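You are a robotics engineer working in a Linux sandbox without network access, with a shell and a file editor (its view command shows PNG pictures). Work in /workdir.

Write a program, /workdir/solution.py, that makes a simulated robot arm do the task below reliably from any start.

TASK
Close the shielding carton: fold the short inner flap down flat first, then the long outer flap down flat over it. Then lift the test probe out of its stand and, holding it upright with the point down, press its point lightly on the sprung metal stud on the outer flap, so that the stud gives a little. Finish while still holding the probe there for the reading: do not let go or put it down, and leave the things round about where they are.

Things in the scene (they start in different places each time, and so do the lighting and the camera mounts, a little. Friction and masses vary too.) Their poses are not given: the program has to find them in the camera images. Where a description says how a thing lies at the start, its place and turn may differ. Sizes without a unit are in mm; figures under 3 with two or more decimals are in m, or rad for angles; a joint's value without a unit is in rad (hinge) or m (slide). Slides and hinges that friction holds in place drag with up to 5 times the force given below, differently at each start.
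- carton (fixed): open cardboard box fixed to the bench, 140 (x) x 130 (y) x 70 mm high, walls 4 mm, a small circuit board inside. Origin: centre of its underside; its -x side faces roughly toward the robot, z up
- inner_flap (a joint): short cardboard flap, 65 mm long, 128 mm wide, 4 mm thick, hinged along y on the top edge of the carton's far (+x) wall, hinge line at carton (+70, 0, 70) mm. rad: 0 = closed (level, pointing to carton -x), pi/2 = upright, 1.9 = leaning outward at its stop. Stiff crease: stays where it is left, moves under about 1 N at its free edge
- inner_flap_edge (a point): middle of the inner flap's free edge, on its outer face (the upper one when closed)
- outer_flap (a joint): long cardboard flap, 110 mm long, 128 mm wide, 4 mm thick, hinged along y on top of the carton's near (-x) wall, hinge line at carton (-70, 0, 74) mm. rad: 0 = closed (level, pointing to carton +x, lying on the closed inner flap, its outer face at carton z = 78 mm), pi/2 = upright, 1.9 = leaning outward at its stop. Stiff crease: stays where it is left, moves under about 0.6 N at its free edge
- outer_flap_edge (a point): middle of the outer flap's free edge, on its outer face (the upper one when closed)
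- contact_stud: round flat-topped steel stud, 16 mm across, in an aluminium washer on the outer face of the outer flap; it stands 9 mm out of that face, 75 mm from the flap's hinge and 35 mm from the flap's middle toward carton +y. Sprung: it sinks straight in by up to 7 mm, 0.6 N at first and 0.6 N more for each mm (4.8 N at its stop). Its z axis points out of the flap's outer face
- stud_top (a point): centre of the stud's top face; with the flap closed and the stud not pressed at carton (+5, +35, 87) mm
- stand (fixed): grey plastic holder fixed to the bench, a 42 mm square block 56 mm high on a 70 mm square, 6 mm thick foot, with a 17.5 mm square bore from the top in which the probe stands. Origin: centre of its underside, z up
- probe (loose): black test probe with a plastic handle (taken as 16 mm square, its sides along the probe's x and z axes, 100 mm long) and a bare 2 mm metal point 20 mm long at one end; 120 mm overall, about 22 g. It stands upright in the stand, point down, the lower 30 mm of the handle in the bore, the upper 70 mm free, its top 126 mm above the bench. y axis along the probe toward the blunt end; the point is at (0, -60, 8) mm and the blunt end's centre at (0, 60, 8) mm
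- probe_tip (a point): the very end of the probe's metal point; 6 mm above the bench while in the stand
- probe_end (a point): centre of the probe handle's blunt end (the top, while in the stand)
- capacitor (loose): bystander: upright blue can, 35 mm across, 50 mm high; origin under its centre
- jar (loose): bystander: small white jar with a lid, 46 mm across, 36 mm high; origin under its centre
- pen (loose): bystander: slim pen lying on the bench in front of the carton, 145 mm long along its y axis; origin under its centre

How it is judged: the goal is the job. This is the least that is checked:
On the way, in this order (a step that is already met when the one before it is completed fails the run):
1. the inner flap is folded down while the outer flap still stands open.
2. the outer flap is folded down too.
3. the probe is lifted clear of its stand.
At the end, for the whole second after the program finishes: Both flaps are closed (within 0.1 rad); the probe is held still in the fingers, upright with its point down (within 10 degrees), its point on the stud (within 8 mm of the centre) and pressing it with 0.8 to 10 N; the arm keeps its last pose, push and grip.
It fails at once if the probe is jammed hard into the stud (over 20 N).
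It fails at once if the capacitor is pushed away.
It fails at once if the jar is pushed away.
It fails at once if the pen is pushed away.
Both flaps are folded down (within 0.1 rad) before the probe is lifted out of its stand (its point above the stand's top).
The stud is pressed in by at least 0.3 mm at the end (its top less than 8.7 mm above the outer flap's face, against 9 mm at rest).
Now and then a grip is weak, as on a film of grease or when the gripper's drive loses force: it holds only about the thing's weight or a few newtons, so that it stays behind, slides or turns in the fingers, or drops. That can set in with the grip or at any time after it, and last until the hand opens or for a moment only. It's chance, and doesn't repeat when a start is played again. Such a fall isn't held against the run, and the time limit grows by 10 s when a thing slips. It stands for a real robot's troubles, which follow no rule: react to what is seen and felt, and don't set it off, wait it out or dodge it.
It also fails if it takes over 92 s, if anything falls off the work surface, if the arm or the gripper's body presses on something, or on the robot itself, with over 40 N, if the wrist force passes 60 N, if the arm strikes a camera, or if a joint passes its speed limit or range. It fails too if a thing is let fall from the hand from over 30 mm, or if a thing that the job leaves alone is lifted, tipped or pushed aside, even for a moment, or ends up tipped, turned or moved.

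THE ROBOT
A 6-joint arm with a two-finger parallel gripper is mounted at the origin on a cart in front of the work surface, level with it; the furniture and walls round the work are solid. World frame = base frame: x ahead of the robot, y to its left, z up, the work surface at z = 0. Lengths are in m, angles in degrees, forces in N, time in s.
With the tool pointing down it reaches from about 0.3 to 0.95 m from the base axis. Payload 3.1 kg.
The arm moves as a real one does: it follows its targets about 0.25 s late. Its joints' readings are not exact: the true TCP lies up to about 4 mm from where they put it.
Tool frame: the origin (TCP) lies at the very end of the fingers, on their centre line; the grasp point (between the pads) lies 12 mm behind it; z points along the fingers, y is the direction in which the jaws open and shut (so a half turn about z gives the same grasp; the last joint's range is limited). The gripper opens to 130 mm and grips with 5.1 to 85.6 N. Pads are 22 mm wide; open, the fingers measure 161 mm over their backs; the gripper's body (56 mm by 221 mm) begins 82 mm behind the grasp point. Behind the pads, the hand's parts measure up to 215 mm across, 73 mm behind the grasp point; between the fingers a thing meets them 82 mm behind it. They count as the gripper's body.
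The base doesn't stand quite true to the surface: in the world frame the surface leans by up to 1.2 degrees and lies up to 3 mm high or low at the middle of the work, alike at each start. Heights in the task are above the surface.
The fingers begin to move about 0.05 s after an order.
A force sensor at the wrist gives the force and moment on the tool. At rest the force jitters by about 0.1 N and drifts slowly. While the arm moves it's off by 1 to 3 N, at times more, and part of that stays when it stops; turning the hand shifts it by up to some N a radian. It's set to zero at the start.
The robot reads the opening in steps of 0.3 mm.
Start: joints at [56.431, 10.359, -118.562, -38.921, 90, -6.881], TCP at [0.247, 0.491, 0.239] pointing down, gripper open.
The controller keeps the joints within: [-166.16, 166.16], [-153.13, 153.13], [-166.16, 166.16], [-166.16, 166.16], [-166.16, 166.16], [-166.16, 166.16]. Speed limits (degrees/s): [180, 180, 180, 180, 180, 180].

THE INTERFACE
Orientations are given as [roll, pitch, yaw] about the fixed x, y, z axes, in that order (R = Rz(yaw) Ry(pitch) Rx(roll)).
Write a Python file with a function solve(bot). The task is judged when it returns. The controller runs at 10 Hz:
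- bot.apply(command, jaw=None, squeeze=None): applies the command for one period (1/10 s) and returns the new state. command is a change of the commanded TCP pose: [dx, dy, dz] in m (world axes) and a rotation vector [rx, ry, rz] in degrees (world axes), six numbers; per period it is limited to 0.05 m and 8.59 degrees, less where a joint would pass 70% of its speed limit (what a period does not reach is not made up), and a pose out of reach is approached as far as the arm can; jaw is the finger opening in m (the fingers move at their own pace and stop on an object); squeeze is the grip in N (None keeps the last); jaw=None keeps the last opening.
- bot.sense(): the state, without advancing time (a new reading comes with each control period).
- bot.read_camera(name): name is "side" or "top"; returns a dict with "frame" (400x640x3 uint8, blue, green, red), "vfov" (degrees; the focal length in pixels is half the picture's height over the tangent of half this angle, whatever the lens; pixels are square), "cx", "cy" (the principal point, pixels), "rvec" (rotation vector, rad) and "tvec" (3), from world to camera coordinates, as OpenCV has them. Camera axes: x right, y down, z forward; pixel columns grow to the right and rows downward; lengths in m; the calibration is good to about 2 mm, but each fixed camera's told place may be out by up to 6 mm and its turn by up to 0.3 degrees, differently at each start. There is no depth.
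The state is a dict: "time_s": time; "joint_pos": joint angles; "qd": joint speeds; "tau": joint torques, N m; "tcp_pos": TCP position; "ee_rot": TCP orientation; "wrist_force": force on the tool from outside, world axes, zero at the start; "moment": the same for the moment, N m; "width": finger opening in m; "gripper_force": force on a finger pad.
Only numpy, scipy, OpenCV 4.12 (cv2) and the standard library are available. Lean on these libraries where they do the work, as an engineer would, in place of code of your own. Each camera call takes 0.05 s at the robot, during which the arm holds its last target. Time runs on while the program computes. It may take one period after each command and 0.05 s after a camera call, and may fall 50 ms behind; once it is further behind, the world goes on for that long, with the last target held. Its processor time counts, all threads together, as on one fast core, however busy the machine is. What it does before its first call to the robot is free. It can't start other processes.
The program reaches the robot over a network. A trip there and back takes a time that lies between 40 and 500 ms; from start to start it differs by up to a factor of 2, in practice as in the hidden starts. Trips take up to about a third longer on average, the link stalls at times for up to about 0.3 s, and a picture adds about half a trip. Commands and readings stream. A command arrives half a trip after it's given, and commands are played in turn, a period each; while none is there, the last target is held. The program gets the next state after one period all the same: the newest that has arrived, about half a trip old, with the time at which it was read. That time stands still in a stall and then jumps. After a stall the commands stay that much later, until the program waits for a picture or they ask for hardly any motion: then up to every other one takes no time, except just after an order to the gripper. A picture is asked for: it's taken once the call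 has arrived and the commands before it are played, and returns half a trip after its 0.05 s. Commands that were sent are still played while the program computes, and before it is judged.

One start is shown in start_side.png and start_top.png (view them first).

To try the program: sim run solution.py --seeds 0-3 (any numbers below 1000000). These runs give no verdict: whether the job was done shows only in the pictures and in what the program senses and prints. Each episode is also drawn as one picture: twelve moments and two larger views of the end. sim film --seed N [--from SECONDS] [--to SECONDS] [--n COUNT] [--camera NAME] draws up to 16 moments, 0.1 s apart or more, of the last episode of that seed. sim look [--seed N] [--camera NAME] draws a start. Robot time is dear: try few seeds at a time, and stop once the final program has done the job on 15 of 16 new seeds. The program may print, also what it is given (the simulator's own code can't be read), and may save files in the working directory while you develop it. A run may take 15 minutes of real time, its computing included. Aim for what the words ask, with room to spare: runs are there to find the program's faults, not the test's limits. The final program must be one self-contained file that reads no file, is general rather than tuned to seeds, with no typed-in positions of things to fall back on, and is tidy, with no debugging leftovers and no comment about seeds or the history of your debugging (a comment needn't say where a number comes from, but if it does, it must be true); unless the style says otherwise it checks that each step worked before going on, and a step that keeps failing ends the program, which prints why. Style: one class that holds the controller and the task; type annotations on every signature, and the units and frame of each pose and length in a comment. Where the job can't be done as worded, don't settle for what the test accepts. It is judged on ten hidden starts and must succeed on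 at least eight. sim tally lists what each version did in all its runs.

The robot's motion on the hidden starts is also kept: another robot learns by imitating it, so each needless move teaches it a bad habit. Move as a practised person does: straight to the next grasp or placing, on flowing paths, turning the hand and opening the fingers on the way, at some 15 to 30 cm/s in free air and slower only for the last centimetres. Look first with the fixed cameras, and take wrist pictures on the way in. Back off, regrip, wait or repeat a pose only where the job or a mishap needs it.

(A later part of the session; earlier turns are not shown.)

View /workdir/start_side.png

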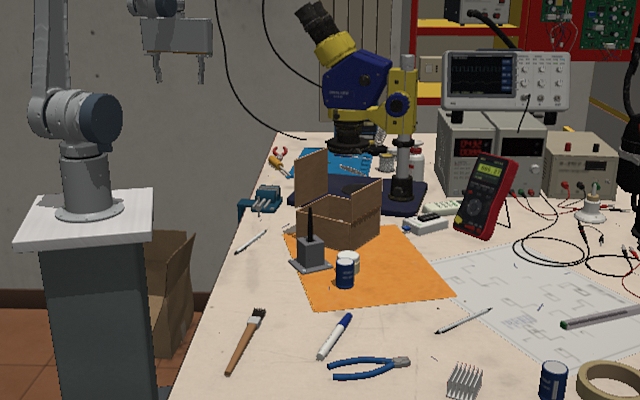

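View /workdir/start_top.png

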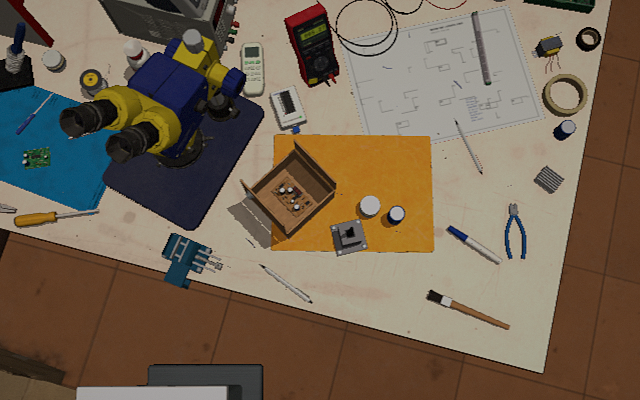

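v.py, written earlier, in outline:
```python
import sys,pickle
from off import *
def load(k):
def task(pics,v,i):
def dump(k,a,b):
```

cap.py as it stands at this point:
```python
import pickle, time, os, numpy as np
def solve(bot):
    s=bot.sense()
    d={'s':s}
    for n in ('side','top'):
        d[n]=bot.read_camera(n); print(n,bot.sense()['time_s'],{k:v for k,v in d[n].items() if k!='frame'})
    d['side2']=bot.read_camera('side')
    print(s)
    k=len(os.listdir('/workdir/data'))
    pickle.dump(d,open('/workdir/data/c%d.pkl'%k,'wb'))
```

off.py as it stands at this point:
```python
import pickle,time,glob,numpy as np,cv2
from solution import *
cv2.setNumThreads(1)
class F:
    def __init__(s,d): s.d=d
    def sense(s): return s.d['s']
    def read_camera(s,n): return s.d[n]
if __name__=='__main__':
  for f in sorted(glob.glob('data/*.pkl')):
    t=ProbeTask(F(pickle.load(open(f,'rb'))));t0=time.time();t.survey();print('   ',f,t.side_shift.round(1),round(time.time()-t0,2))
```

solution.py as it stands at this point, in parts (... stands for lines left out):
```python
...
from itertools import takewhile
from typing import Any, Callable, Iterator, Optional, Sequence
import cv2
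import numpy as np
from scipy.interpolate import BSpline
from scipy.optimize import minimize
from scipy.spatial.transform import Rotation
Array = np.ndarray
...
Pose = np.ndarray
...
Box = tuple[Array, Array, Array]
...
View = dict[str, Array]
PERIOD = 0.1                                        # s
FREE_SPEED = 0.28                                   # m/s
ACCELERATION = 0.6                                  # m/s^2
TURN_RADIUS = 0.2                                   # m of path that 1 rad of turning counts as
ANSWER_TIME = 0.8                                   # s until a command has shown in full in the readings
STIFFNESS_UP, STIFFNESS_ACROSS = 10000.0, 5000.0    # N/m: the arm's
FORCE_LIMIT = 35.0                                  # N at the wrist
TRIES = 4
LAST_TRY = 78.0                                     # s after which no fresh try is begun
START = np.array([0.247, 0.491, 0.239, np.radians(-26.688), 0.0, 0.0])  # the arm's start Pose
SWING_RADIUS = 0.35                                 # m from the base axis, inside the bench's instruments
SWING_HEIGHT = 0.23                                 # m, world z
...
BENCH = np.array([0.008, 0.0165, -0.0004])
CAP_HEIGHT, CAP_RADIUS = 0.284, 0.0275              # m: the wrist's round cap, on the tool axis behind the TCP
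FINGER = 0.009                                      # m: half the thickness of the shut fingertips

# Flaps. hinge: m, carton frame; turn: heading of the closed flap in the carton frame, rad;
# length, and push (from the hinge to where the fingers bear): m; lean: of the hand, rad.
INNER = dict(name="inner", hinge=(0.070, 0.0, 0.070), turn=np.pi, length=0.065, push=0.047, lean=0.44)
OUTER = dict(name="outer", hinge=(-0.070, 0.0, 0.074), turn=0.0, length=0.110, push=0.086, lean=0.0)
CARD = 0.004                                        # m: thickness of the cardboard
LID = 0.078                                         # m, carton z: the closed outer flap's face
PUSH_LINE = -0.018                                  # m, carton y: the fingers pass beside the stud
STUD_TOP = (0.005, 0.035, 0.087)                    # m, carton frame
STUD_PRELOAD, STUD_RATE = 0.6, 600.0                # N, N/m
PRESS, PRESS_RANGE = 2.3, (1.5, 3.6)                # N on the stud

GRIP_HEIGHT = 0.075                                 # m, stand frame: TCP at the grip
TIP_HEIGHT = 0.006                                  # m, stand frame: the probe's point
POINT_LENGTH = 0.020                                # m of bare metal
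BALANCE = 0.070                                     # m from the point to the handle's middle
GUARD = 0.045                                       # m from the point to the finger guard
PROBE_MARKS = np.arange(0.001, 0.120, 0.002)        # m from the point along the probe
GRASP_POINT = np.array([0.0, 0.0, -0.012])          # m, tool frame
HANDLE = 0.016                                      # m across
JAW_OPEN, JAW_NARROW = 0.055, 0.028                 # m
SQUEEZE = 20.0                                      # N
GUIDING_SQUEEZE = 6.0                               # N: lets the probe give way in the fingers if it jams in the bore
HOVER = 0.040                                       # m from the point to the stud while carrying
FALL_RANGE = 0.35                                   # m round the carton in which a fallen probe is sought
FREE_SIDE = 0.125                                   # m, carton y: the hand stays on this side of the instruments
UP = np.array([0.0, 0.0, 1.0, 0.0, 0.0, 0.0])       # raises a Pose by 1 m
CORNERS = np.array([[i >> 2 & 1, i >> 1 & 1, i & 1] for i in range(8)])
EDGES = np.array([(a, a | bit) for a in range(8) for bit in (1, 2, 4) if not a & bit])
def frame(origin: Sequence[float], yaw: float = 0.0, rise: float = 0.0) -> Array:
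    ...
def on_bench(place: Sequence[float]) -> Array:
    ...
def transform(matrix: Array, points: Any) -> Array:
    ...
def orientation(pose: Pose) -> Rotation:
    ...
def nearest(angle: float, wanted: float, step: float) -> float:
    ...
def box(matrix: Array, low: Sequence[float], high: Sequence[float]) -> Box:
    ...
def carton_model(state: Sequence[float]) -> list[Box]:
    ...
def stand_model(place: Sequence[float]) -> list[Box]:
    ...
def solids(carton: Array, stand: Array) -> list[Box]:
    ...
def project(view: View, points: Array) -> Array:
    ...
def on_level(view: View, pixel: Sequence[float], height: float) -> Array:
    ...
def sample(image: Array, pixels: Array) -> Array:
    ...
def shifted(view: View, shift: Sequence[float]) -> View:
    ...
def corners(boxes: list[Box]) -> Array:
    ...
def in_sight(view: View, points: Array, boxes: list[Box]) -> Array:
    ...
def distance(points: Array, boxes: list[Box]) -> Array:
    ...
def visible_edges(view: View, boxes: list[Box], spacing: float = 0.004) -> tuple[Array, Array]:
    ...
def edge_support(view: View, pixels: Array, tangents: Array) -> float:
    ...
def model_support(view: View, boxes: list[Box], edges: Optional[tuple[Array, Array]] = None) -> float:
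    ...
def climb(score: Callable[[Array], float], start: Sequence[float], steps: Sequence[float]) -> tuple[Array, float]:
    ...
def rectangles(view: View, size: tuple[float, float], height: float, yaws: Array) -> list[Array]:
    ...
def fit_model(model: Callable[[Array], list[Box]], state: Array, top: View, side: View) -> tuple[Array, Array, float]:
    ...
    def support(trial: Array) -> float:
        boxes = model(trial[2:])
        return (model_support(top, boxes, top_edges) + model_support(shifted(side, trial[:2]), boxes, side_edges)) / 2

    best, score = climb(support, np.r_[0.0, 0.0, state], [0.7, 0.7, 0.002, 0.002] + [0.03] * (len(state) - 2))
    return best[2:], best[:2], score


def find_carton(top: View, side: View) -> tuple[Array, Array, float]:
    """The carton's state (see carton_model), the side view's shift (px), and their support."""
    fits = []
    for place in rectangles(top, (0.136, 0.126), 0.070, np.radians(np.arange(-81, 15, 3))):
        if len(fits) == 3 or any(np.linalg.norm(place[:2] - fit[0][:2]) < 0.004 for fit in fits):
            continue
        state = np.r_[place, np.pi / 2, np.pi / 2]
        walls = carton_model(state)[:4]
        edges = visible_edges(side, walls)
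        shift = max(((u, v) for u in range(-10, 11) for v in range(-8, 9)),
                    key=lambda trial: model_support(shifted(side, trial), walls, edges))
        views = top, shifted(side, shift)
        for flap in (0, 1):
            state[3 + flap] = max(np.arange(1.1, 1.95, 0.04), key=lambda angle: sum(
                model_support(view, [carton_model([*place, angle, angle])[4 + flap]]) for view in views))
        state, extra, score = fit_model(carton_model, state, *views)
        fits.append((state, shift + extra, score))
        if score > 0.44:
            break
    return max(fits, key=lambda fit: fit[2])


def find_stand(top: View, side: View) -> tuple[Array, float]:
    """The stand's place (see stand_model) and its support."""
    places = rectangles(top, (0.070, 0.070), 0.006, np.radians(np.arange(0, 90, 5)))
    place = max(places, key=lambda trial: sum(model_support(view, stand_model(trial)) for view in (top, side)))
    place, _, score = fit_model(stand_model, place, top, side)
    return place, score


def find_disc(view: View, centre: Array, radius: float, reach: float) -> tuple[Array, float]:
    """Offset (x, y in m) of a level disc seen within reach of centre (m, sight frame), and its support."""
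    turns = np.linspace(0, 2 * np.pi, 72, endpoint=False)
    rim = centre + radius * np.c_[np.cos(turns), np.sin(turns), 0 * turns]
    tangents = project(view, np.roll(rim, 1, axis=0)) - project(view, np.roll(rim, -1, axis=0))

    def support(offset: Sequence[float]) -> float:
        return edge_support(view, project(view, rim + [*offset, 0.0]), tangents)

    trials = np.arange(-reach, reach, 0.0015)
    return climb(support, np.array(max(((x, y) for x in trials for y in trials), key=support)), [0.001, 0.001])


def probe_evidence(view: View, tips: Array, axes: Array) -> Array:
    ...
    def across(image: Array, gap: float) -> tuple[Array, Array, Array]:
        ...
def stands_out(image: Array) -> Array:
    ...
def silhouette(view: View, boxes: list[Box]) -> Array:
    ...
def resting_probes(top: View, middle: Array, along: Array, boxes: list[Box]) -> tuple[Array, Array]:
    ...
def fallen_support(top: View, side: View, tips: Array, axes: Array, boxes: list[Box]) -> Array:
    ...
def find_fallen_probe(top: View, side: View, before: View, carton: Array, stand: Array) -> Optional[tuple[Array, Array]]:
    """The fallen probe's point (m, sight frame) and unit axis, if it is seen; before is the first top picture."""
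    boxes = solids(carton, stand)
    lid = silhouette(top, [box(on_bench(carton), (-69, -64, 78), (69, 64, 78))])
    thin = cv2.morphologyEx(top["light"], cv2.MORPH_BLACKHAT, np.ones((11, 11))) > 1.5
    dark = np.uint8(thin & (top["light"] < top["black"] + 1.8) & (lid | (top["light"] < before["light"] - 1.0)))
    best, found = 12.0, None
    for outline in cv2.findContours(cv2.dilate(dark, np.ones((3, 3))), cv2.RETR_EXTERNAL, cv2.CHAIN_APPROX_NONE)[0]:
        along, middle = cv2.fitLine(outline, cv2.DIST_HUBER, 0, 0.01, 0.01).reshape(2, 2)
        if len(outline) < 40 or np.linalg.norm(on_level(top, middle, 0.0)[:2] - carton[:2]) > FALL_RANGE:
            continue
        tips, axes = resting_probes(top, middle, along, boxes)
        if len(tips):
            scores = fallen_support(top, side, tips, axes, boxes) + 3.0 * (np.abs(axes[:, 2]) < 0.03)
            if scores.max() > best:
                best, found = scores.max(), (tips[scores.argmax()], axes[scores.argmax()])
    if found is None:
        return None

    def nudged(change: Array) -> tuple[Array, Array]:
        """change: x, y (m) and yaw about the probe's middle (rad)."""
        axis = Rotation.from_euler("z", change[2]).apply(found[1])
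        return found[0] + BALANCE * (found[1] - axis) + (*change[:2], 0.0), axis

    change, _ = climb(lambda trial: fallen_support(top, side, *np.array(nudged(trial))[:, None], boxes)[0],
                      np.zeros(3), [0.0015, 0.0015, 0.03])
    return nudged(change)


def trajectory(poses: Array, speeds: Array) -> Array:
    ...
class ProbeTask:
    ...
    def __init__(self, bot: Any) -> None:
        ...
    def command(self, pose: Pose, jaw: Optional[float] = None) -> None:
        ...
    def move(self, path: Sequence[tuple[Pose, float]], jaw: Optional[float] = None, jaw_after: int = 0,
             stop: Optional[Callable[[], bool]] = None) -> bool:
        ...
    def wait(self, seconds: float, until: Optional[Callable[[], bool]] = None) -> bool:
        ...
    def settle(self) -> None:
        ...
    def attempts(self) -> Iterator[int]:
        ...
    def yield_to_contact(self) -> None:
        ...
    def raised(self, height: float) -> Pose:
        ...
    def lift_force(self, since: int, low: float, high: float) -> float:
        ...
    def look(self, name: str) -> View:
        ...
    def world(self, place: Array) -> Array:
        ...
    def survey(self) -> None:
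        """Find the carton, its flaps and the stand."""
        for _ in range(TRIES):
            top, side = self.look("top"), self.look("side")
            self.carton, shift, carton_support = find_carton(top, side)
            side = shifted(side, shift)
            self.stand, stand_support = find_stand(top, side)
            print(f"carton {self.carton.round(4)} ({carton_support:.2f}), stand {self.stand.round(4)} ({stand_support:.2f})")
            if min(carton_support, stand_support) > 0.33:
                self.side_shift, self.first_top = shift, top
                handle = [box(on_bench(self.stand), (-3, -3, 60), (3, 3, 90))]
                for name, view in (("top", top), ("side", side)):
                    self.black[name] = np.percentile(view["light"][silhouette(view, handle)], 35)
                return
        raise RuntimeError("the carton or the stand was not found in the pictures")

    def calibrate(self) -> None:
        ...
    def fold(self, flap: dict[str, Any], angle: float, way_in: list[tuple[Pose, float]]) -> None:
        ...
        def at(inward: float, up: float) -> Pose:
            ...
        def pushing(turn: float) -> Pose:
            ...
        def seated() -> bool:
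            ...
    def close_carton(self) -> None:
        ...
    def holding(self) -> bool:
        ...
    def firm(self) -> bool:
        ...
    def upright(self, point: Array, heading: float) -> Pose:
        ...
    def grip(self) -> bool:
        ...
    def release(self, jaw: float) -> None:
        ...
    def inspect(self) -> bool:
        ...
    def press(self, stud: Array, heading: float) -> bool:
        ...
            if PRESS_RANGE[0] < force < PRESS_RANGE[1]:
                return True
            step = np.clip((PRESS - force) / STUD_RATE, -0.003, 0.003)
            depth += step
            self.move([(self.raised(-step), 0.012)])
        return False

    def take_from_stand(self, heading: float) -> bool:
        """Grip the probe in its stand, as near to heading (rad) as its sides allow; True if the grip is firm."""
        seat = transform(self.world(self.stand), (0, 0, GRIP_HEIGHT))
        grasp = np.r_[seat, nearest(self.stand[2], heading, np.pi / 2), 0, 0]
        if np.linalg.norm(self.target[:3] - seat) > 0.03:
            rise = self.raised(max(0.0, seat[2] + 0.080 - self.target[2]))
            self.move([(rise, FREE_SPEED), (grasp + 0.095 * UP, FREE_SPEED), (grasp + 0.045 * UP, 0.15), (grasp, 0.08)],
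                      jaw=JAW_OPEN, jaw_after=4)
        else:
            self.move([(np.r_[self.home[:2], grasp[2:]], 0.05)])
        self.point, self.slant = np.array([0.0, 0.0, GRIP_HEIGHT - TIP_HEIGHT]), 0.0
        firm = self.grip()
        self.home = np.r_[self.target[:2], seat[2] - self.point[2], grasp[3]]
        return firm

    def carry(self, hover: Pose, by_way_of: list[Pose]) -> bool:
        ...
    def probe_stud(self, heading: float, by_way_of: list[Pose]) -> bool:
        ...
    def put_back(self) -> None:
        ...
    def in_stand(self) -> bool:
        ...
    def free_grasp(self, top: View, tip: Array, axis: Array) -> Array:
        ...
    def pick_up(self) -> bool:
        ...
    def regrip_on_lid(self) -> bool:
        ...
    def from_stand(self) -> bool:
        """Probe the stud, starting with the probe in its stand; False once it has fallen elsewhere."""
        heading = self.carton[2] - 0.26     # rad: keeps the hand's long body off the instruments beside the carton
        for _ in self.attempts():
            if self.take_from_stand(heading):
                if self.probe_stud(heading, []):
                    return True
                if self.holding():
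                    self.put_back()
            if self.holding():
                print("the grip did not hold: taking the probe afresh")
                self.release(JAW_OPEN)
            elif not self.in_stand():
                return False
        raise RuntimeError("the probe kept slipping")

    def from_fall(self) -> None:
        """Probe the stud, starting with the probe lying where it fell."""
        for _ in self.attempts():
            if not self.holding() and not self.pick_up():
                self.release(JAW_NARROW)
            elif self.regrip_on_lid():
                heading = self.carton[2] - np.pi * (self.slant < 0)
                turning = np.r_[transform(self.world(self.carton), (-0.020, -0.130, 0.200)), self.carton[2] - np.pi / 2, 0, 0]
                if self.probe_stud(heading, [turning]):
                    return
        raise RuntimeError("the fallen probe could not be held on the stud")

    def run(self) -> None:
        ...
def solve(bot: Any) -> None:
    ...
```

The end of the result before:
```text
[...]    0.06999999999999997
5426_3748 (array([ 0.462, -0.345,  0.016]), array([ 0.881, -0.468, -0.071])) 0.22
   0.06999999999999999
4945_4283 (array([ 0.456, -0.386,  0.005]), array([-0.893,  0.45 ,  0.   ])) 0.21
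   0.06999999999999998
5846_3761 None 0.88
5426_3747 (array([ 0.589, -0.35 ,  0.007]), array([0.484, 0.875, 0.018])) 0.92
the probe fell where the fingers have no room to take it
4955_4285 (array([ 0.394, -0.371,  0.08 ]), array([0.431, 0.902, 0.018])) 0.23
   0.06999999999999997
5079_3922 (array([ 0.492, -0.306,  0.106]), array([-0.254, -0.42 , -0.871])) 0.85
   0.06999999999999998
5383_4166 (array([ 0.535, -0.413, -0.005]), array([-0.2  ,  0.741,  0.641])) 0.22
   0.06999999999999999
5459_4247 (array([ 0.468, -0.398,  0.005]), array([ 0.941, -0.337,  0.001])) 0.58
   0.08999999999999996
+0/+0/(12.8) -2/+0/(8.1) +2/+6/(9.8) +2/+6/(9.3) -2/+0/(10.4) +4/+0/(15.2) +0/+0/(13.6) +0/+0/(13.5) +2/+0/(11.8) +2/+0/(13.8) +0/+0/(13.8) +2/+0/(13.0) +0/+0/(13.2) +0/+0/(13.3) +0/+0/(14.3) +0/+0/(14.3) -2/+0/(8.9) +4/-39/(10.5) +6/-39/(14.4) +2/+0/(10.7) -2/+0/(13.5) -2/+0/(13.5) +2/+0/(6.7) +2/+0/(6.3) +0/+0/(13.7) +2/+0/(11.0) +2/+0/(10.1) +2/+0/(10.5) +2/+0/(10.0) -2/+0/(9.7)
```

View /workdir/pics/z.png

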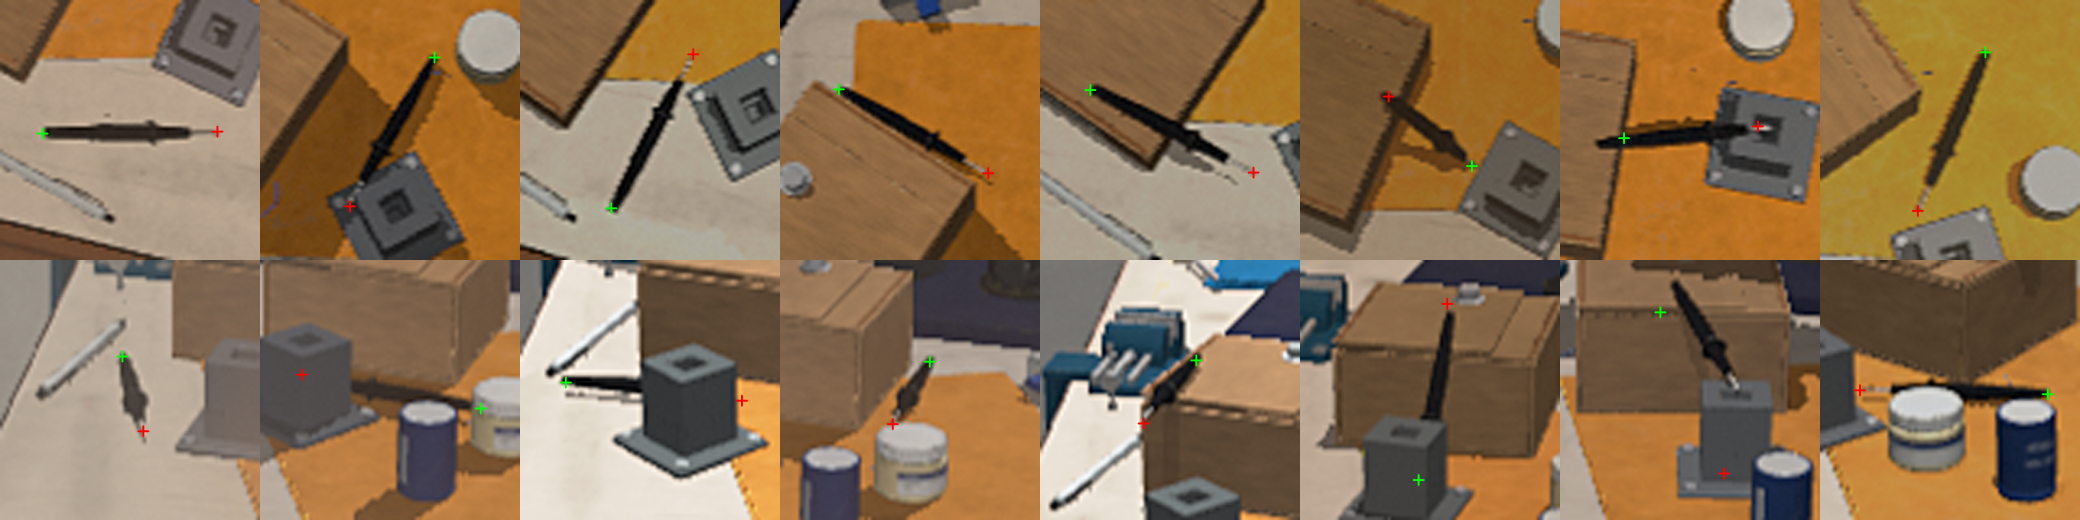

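```bash
cd /workdir; cat > t14.py <<'E'
from v import *
from scipy.optimize import differential_evolution as de
np.set_printoptions(precision=3,suppress=True,linewidth=200)
for k,i,j in(('5079_3922',-1,-2),('5383_4166',4,3)):
    L,pics,v=load(k);t,w=task(pics,v,i);sd=task(pics,v,j)[1];B=solids(t.carton,t.stand)
    f=find_fallen_probe(w,sd,t.first_top,t.carton,t.stand);c=f[0]+.07*f[1]
    print('found',f,fallen_support(w,sd,f[0][None],f[1][None],B),w['black'],sd['black'])
    def g(p):
        p=p.T;ax=np.c_[np.cos(p[:,3])*np.cos(p[:,4]),np.sin(p[:,3])*np.cos(p[:,4]),np.sin(p[:,4])];return p[:,:3]-.07*ax,ax
    r=de(lambda p:-fallen_support(w,sd,*g(p),B),[(c[0]-.02,c[0]+.02),(c[1]-.03,c[1]+.03),(.02,.1),(.5,2.5),(0,1.2)],vectorized=True,updating='deferred',popsize=60,polish=False,seed=0)
    tp,ax=g(r.x[:,None]);print(tp,ax,-r.fun)
    m=np.linspace(0,.12,19);P=tp+m[:,None]*ax;print(((np.minimum(distance(P,B),P[:,2]-P[:,:2]@BENCH[:2]-BENCH[2])-np.where(m>.02,.008,0))*1e3).round())
E
python3 t14.py
```

```text
found (array([ 0.492, -0.306,  0.106]), array([-0.254, -0.42 , -0.871])) [33.939] 6.8556547 4.4098554
[[ 0.459 -0.361  0.001]] [[0.292 0.507 0.811]] 43.021705627441406
[ 0.  5. 11. 18. 17. 22. 28. 26. 22. 18. 14. 10.  6.  2. -2. -1.  4.  9. 15.]
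found (array([ 0.535, -0.413, -0.005]), array([-0.2  ,  0.741,  0.641])) [17.551] 3.4641016 10.523763
[[ 0.531 -0.424  0.02 ]] [[-0.097  0.995  0.013]] 23.57447624206543
[ 0.  0.  0.  0. -8. -2.  4.  9. 12. 15. 15. 15. 15.  9.  2. -4. -8. -8. -8.]
```

```bash
cd /workdir; cat > t15.py <<'E'
from v import *
R=[]
for k,i in(('5079_3922',-1),('5383_4166',4)):
    L,pics,v=load(k);t,top=task(pics,v,i);before=t.first_top
    lid = silhouette(top, [box(on_bench(t.carton), (-69, -64, 78), (69, 64, 78))])
    thin = cv2.morphologyEx(top["light"], cv2.MORPH_BLACKHAT, np.ones((11, 11))) > 1.5
    dark = np.uint8(thin & (top["light"] < top['black'] + 1.8) & (lid | (top["light"] < before["light"] - 1.0)))
    X=np.r_[t.stand[:2],.05];im=pics[i][1]['frame'].copy();im[dark>0]=(0,0,255)
    sd=task(pics,v,1)[1];i2=pics[1][1]['frame'].copy();i2[silhouette(sd,[box(on_bench(t.stand),(-3,-3,60),(3,3,90))]),2]=255
    R+=[crop(top,{'frame':im},X,60,4),crop(sd,{'frame':i2},X,60,4)];print(t.carton,t.stand,t.side_shift)
cv2.imwrite('pics/z.png',np.hstack(R))
E
python3 t15.py
```

View /workdir/pics/z.png

```text
[ 0.50791745 -0.24389222 -0.4100646   1.7718281   1.66308393] [ 0.44436424 -0.39224543  1.05184045] [0.19321606 0.77447179]
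[ 0.53826015 -0.25732568 -0.13112502  1.36045678  1.50759457] [ 0.52174088 -0.41662979  1.38836177] [-9.19954974  1.39279331]
```

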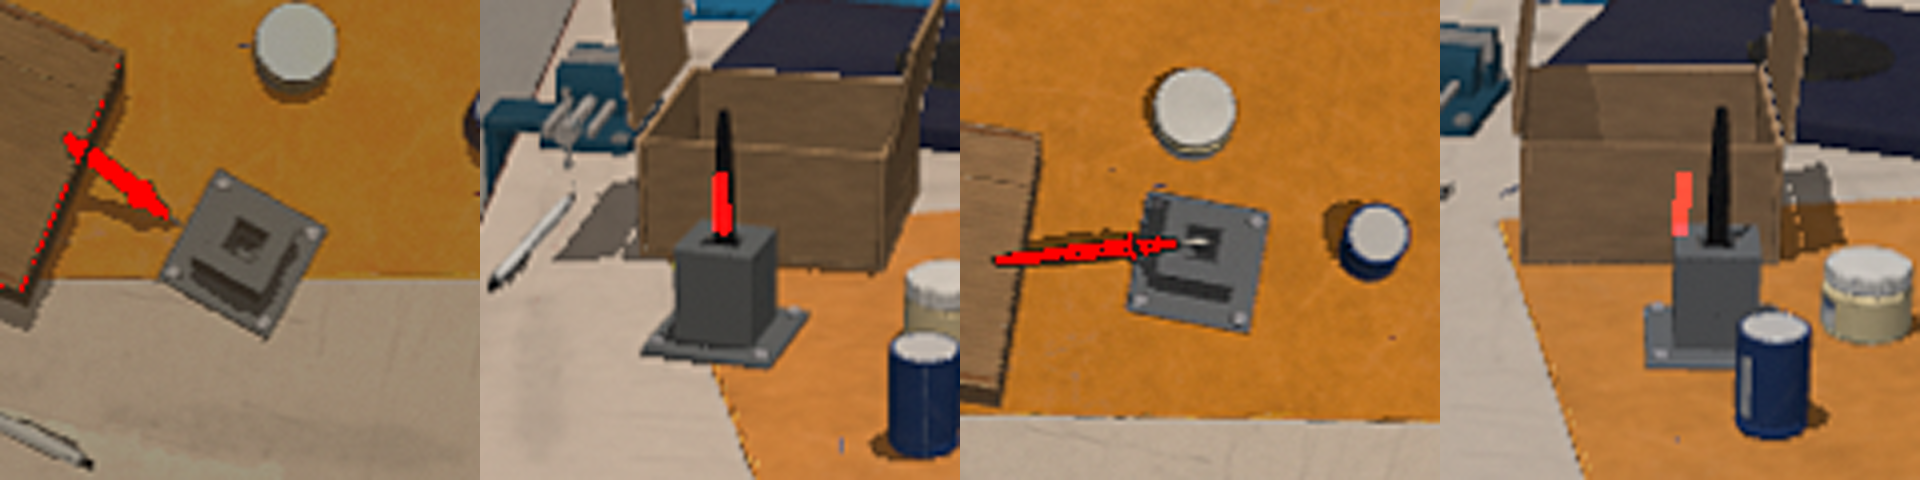

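```bash
cd /workdir; python3 - <<'E'
s=open('solution.py').read()
a=s.index('def find_carton');b=s.index('def find_disc')
s=s[:a]+'''def find_stand(top: View) -> Array:
    """The stand's rough place (see stand_model): the square that looks most like it, with the dark probe in its middle."""
    def support(place: Array) -> float:
        points = transform(on_bench(place), [(0, 0, 0.065), (0.015, 0, 0.056), (-0.015, 0, 0.056),
                                             (0, 0.015, 0.056), (0, -0.015, 0.056)])
        light = sample(top["light"], project(top, points)[None])[0]
        return model_support(top, stand_model(place)) + 0.2 * np.tanh(np.median(light[1:]) - light[0])

    return max(rectangles(top, (0.070, 0.070), 0.006, np.radians(np.arange(0, 90, 5))), key=support)


def find_carton(top: View, side: View, stand: Array) -> tuple[Array, Array, float]:
    """The carton's state (see carton_model), the side view's shift (px), and their support."""
    places: list[Array] = []
    for place in rectangles(top, (0.136, 0.126), 0.070, np.radians(np.arange(-84, 22, 3))):
        if all(np.linalg.norm(place[:2] - other[:2]) > 0.004 for other in places):
            places.append(place)
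    fits = []
    for place in places[:3]:
        state = np.r_[place, np.pi / 2, np.pi / 2]
        fixed = carton_model(state)[:4] + stand_model(stand)
        edges = visible_edges(side, fixed)
        shift = max(((u, v) for u in range(-10, 11) for v in range(-8, 9)),
                    key=lambda trial: model_support(shifted(side, trial), fixed, edges))
        views = top, shifted(side, shift)
        for flap in (0, 1):
            state[3 + flap] = max(np.arange(1.2, 1.95, 0.04), key=lambda angle: sum(
                model_support(view, [carton_model([*place, angle, angle])[4 + flap]]) for view in views))
        state, extra, score = fit_model(carton_model, state, *views)
        fits.append((state, shift + extra, score))
        if score > 0.47:
            break
    return max(fits, key=lambda fit: fit[2])


'''+s[b:]
s=s.replace('''            self.carton, shift, carton_support = find_carton(top, side)
            side = shifted(side, shift)
            self.stand, stand_support = find_stand(top, side)
''','''            stand = find_stand(top)
            self.carton, shift, carton_support = find_carton(top, side, stand)
            side = shifted(side, shift)
            self.stand, _, stand_support = fit_model(stand_model, stand, top, side)
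''')
s=s.replace("(-69, -64, 78), (69, 64, 78)","(-66, -61, 78), (66, 61, 78)")
s=s.replace('''    best, found = 12.0, None
    for outline in cv2.findContours(cv2.dilate(dark, np.ones((3, 3))), cv2.RETR_EXTERNAL, cv2.CHAIN_APPROX_NONE)[0]:
        along, middle = cv2.fitLine(outline, cv2.DIST_HUBER, 0, 0.01, 0.01).reshape(2, 2)
        if len(outline) < 40 or np''','''    count, patches = cv2.connectedComponents(cv2.dilate(dark, np.ones((4, 4))))
    best, found = 18.0, None
    for patch in range(1, count):
        pixels = cv2.findNonZero(dark * (patches == patch))
        along, middle = cv2.fitLine(pixels, cv2.DIST_HUBER, 0, 0.01, 0.01).reshape(2, 2)
        if len(pixels) < 40 or np''').replace('top["black"] + 1.8','top["black"] + 2.2')
s=s.replace("PUSH_LINE = -0.018","PUSH_LINE = -0.030")
s=s.replace('''        heading = self.carton[2] - 0.26     # rad: keeps the hand's long body off the instruments beside the carton
''','''        heading = self.press_heading()
''').replace("heading = self.carton[2] - np.pi * (self.slant < 0)","heading = self.press_heading() - np.pi * (self.slant < 0)")
s=s.replace('''    def take_from_stand(''','''    def press_heading(self) -> float:
        """The heading (rad) at the stud that lays the hand's long body alongside the instruments behind the carton."""
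        return np.arctan2(self.carton[1], self.carton[0]) - 0.24

    def take_from_stand(''')
open('solution.py','w').write(s)
E
sim run cap.py --seeds 100-139 | tail -1
cat > t16.py <<'E'
from v import *
import io,contextlib,solution
np.set_printoptions(precision=3,suppress=True,linewidth=200)
D=[pickle.load(open(f,'rb')) for f in sorted(glob.glob('data/*.pkl'))]
for f in sorted(glob.glob('log/r_*')):
    p=load(f[6:-4])[1];D.append({'s':p[0][2],'top':p[0][1],'side':p[1][1]})
T=[];seen=[]
for d in D:
    if any(np.allclose(d['top']['rvec'],r) for r in seen): continue
    seen.append(d['top']['rvec'])
    t=ProbeTask(F(d));t0=time.time();o=io.StringIO()
    with contextlib.redirect_stdout(o): t.survey()
    dt=time.time()-t0;top,side=t.look('top'),t.look('side')
    print(len(seen)-1,o.getvalue().strip(),t.side_shift.round(1),fit_model(stand_model,t.stand,top,side)[1].round(1),np.array(list(t.black.values())).round(1),round(dt,2))
    c=transform(on_bench(t.carton),[0,-.04,.08]);im=crop(side,d['side'],c,62,2);u0=project(side,c).round()
    B=carton_model(t.carton)+stand_model(t.stand);pr,sh=visible_edges(side,B,.008);e=project(side,corners(B))[pr]
    for q in e[:,0]+sh*(e[:,1]-e[:,0]):
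        x,y=((q-u0+62.5)*2).astype(int)
        if 0<=x<248 and 0<=y<248: im[y,x]=(0,255,0)
    cv2.putText(im,str(len(seen)-1),(2,14),0,.5,(0,0,255),2);T.append(im)
T+=[T[0]*0]*(-len(T)%8);cv2.imwrite('pics/z.png',np.vstack([np.hstack(T[i:i+8]) for i in range(0,len(T),8)]))
E
python3 t16.py
```

View /workdir/pics/z.png

```text
40 run
0 carton [ 0.542 -0.3   -0.808  1.645  1.561] (0.47), stand [ 0.459 -0.433  0.752] (0.52) [-2.9 -0.2] [ 0.1 -0.1] [3.9 4.7] 0.3
1 carton [ 0.54  -0.339 -0.396  1.757  1.639] (0.54), stand [ 0.474 -0.485  0.703] (0.55) [ 0.5 -0.5] [0.3 0.1] [3.3 4.5] 0.3
2 carton [ 0.515 -0.243 -0.537  1.633  1.53 ] (0.46), stand [ 0.447 -0.397  1.114] (0.43) [-1.5 -3.4] [0.7 0. ] [7.3 9.1] 0.56
3 carton [ 0.543 -0.249 -0.565  1.437  1.45 ] (0.47), stand [ 0.456 -0.375  0.503] (0.41) [ 2.6 -3.6] [ 0.8 -0.5] [3.  7.3] 0.31
4 carton [ 0.547 -0.316 -0.738  1.576  1.703] (0.44), stand [ 0.461 -0.466  0.739] (0.44) [-2.9  3.9] [-0.3  1. ] [6.9 7.6] 0.62
5 carton [ 0.535 -0.337 -0.575  1.749  1.679] (0.48), stand [ 0.488 -0.495  1.12 ] (0.53) [-2.1 -0.4] [ 0.7 -0.1] [7.8 4.2] 0.3
6 carton [ 0.533 -0.272 -0.355  1.724  1.714] (0.53), stand [ 0.487 -0.418  0.914] (0.57) [-1.4  0.7] [ 0.1 -0.5] [3.  4.2] 0.3
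7 carton [ 0.526 -0.225 -0.329  1.604  1.741] (0.52), stand [ 0.479 -0.379  0.841] (0.55) [-4.4 -2.8] [0.5 0.1] [2.8 4.4] 0.28
8 carton [ 0.516 -0.245 -0.532  1.796  1.588] (0.50), stand [ 0.447 -0.383  0.765] (0.51) [ 2.  -0.2] [ 0.5 -0.5] [3.6 4.9] 0.27
9 carton [ 0.514 -0.264 -0.223  1.698  1.696] (0.52), stand [ 0.498 -0.432 -0.035] (0.52) [-3.9  0.7] [-0.6 -0.7] [2.6 4.4] 0.29
10 carton [ 0.535 -0.247 -0.557  1.56   1.505] (0.53), stand [ 0.459 -0.395  0.858] (0.57) [-0.1  2.5] [0.3 0.7] [2.8 4.2] 0.43
11 carton [ 0.497 -0.286 -0.164  1.494  1.655] (0.45), stand [ 0.47  -0.446  1.494] (0.49) [-0.7 -0.4] [0.5 1. ] [3.9 6.8] 0.54
12 carton [ 0.541 -0.26  -0.662  1.795  1.633] (0.49), stand [ 0.447 -0.392  0.632] (0.50) [4.2 1. ] [1.  0.7] [3.1 4.7] 0.28
13 carton [ 0.534 -0.29  -0.546  1.555  1.676] (0.51), stand [ 0.45  -0.437  1.142] (0.50) [ 2.1 -4.5] [ 0.2 -0.1] [3.2 4.6] 0.24
14 carton [ 0.518 -0.359 -0.506  1.754  1.464] (0.54), stand [ 0.459 -0.514  0.867] (0.57) [ 1.1 -3.9] [-0.1 -0.9] [3.  4.7] 0.27
15 carton [ 0.556 -0.297 -0.588  1.564  1.628] (0.46), stand [ 0.475 -0.426  0.946] (0.44) [ 5.3 -0. ] [ 0.6 -0. ] [3.  4.9] 0.5
16 carton [ 0.548 -0.283 -0.363  1.762  1.708] (0.44), stand [ 0.524 -0.453  1.385] (0.41) [ 1.3 -4.7] [0.1 0.4] [4.4 5. ] 0.51
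17 carton [ 0.518 -0.243 -0.871  1.485  1.466] (0.47), stand [ 0.392 -0.343  0.305] (0.48) [1.2 0.5] [-0.3  0.7] [3.3 4.3] 0.59
18 carton [ 0.58  -0.274 -0.528  1.5    1.482] (0.49), stand [ 0.522 -0.412  0.602] (0.50) [-4.4 -0.5] [-0.   0.3] [6.3 4.4] 0.54
19 carton [ 0.52  -0.327 -0.506  1.535  1.475] (0.43), stand [ 0.456 -0.471  0.875] (0.40) [-1.7 -5.2] [ 0.2 -0.7] [ 3.  10.4] 0.54
20 carton [ 0.531 -0.263 -0.474  1.764  1.459] (0.49), stand [ 0.445 -0.409  0.833] (0.51) [ 3.3 -0.5] [ 0.3 -0.9] [5.9 6.6] 0.42
21 carton [ 0.574 -0.255 -0.71   1.449  1.438] (0.50), stand [ 0.485 -0.388  0.696] (0.52) [ 0.9 -1.6] [0.5 0.4] [7.  4.7] 0.27
22 carton [ 0.508 -0.277 -0.383  1.459  1.566] (0.48), stand [ 0.466 -0.438  0.893] (0.46) [ 3.8 -1.5] [ 0.8 -0.1] [3.7 6.6] 0.26
23 carton [ 0.546 -0.26  -0.518  1.543  1.721] (0.51), stand [ 0.491 -0.409  0.508] (0.48) [-2.9 -3. ] [ 0.7 -0.1] [3.2 4.9] 0.25
24 carton [ 0.516 -0.277 -0.509  1.774  1.472] (0.44), stand [ 0.465 -0.424  1.181] (0.58) [ 0.9 -3.6] [-0.6  0.8] [3.8 4.5] 0.52
25 carton [ 0.533 -0.258 -0.529  1.66   1.522] (0.53), stand [ 0.467 -0.415  1.194] (0.57) [ 5.1 -1.5] [0.9 0.1] [2.8 4.1] 0.26
26 carton [ 0.519 -0.267 -0.368  1.769  1.603] (0.53), stand [ 0.486 -0.423  0.889] (0.57) [-4.1  1.1] [ 0.1 -0.6] [2.7 4.2] 0.26
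27 carton [ 0.489 -0.328 -0.522  1.531  1.675] (0.46), stand [ 0.422 -0.484  0.609] (0.49) [ 0.2 -2.8] [ 0.7 -0.6] [6.9 4.9] 0.57
28 carton [ 0.502 -0.279 -0.738  1.724  1.498] (0.47), stand [ 0.4   -0.407  0.509] (0.52) [ 5.1 -0.5] [ 1.2 -0.3] [7.5 4.1] 0.26
29 carton [ 0.546 -0.26  -0.574  1.402  1.572] (0.45), stand [ 0.464 -0.389  0.616] (0.45) [ 1.2 -1.7] [ 0.5 -0. ] [3.5 4.4] 0.56
30 carton [ 0.537 -0.285 -0.291  1.585  1.62 ] (0.44), stand [ 0.523 -0.436  1.14 ] (0.49) [-3.5 -0.8] [-2.8  1.4] [3.2 8.9] 0.55
31 carton [ 0.567 -0.265 -0.587  1.597  1.444] (0.49), stand [ 0.479 -0.393  1.091] (0.55) [ 2.8 -1.2] [-0.2  0.4] [7.3 4.1] 0.41
32 carton [ 0.536 -0.273 -0.717  1.798  1.666] (0.50), stand [ 0.438 -0.399  0.912] (0.51) [-0.2 -1.2] [ 0.6 -0.4] [6.2 4.6] 0.25
33 carton [ 0.545 -0.3   -0.508  1.527  1.591] (0.50), stand [ 0.461 -0.445  1.212] (0.50) [-2.9 -1.2] [ 0.3 -0. ] [3.  4.3] 0.27
34 carton [ 0.542 -0.335 -0.792  1.614  1.59 ] (0.51), stand [ 0.444 -0.467  0.32 ] (0.52) [ 1.8 -0.2] [1.1 0. ] [3.2 6.7] 0.26
35 carton [ 0.559 -0.265 -0.463  1.529  1.652] (0.50), stand [ 0.483 -0.398  0.654] (0.56) [-0.9  1.1] [0.3 0.3] [3.7 4.7] 0.27
36 carton [ 0.556 -0.284 -0.86   1.718  1.687] (0.48), stand [ 0.461 -0.413  0.397] (0.49) [-1.2 -0.5] [ 0.6 -0. ] [2.9 7.2] 0.26
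37 carton [ 0.508 -0.323 -0.757  1.659  1.55 ] (0.47), stand [ 0.399 -0.428  0.693] (0.52) [ 0.6 -0.9] [ 1.1 -0. ] [2.8 4.4] 0.26
38 carton [ 0.542 -0.275 -0.703  1.451  1.498] (0.47), stand [ 0.465 -0.421  0.677] (0.55) [1.5 1.6] [ 0.1 -0.2] [2.7 4.5] 0.51
39 carton [ 0.56  -0.289 -0.864  1.709  1.567] (0.48), stand [ 0.467 -0.424  0.861] (0.45) [-5.3 -2.8] [-0.3 -0.6] [3.4 6.1] 0.26
40 carton [ 0.566 -0.234 -0.48   1.643  1.692] (0.47), stand [ 0.512 -0.393  1.193] (0.44) [-0.3  2.6] [-0.1  0.4] [6.8 4.9] 0.58
41 carton [ 0.572 -0.299 -0.937  1.532  1.573] (0.52), stand [ 0.452 -0.398  0.571] (0.54) [ 1.8 -4.8] [-0.2 -0.2] [4.8 4. ] 0.25
42 carton [ 0.527 -0.287 -0.526  1.688  1.651] (0.45), stand [ 0.447 -0.433  0.864] (0.44) [ 0.7 -3.6] [ 0.1 -0.8] [6.3 4.8] 0.51
43 carton [ 0.541 -0.241 -0.452  1.642  1.483] (0.51), stand [ 0.492 -0.392  0.805] (0.52) [ 1.8 -1.5] [0.2 0.1] [7.5 4.4] 0.53
44 carton [ 0.532 -0.249 -0.464  1.497  1.677] (0.49), stand [ 0.476 -0.4    0.797] (0.51) [ 3.  -0.4] [0.7 0.1] [2.9 7.5] 0.27
45 carton [ 0.563 -0.264 -0.409  1.722  1.745] (0.49), stand [ 0.516 -0.41   1.   ] (0.47) [ 0.9 -2.2] [ 0.1 -1. ] [6.8 4.2] 0.27
46 carton [ 0.526 -0.314 -0.541  1.807  1.681] (0.49), stand [ 0.472 -0.46   1.151] (0.45) [-4.9 -1.3] [0.6 0.1] [7.9 4.4] 0.26
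47 carton [ 0.522 -0.306 -0.501  1.629  1.694] (0.50), stand [ 0.483 -0.477  0.675] (0.55) [-1.   1.4] [-0.6 -0.3] [5.7 4.4] 0.43
48 carton [ 0.563 -0.277 -1.037  1.675  1.706] (0.57), stand [ 0.419 -0.353 -0.023] (0.60) [-1.2 -3.5] [-0.1  0.7] [3. 3.] 0.27
49 carton [ 0.534 -0.238 -0.487  1.43   1.601] (0.49), stand [ 0.469 -0.376  1.137] (0.57) [-3.5 -0.9] [ 0.7 -0.5] [2.8 5.9] 0.29
50 carton [ 0.486 -0.246 -0.485  1.433  1.495] (0.50), stand [ 0.448 -0.41   0.802] (0.52) [1.1 1.1] [ 0.5 -0.6] [3.  7.3] 0.57
51 carton [ 0.582 -0.259 -0.454  1.75   1.723] (0.49), stand [ 0.544 -0.41   1.26 ] (0.53) [-6.6 -0.1] [ 0.6 -0.3] [2.6 7.2] 0.28
52 carton [ 0.495 -0.283 -0.567  1.382  1.717] (0.50), stand [ 0.414 -0.428  0.489] (0.56) [-3.4  0.3] [ 0.6 -0.6] [2.9 4.5] 0.27
53 carton [ 0.508 -0.244 -0.411  1.788  1.66 ] (0.48), stand [ 0.444 -0.392  1.052] (0.49) [0.1 1. ] [1.  0.4] [6.8 4.4] 0.28
Traceback (most recent call last):
  File "/workdir/t16.py", line 12, in <module>
    with contextlib.redirect_stdout(o): t.survey()
                                        ~~~~~~~~^^
  File "/workdir/solution.py", line 521, in survey
    raise RuntimeError("the carton or the stand was not found in the pictures")
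RuntimeError: the carton or the stand was not found in the pictures
```

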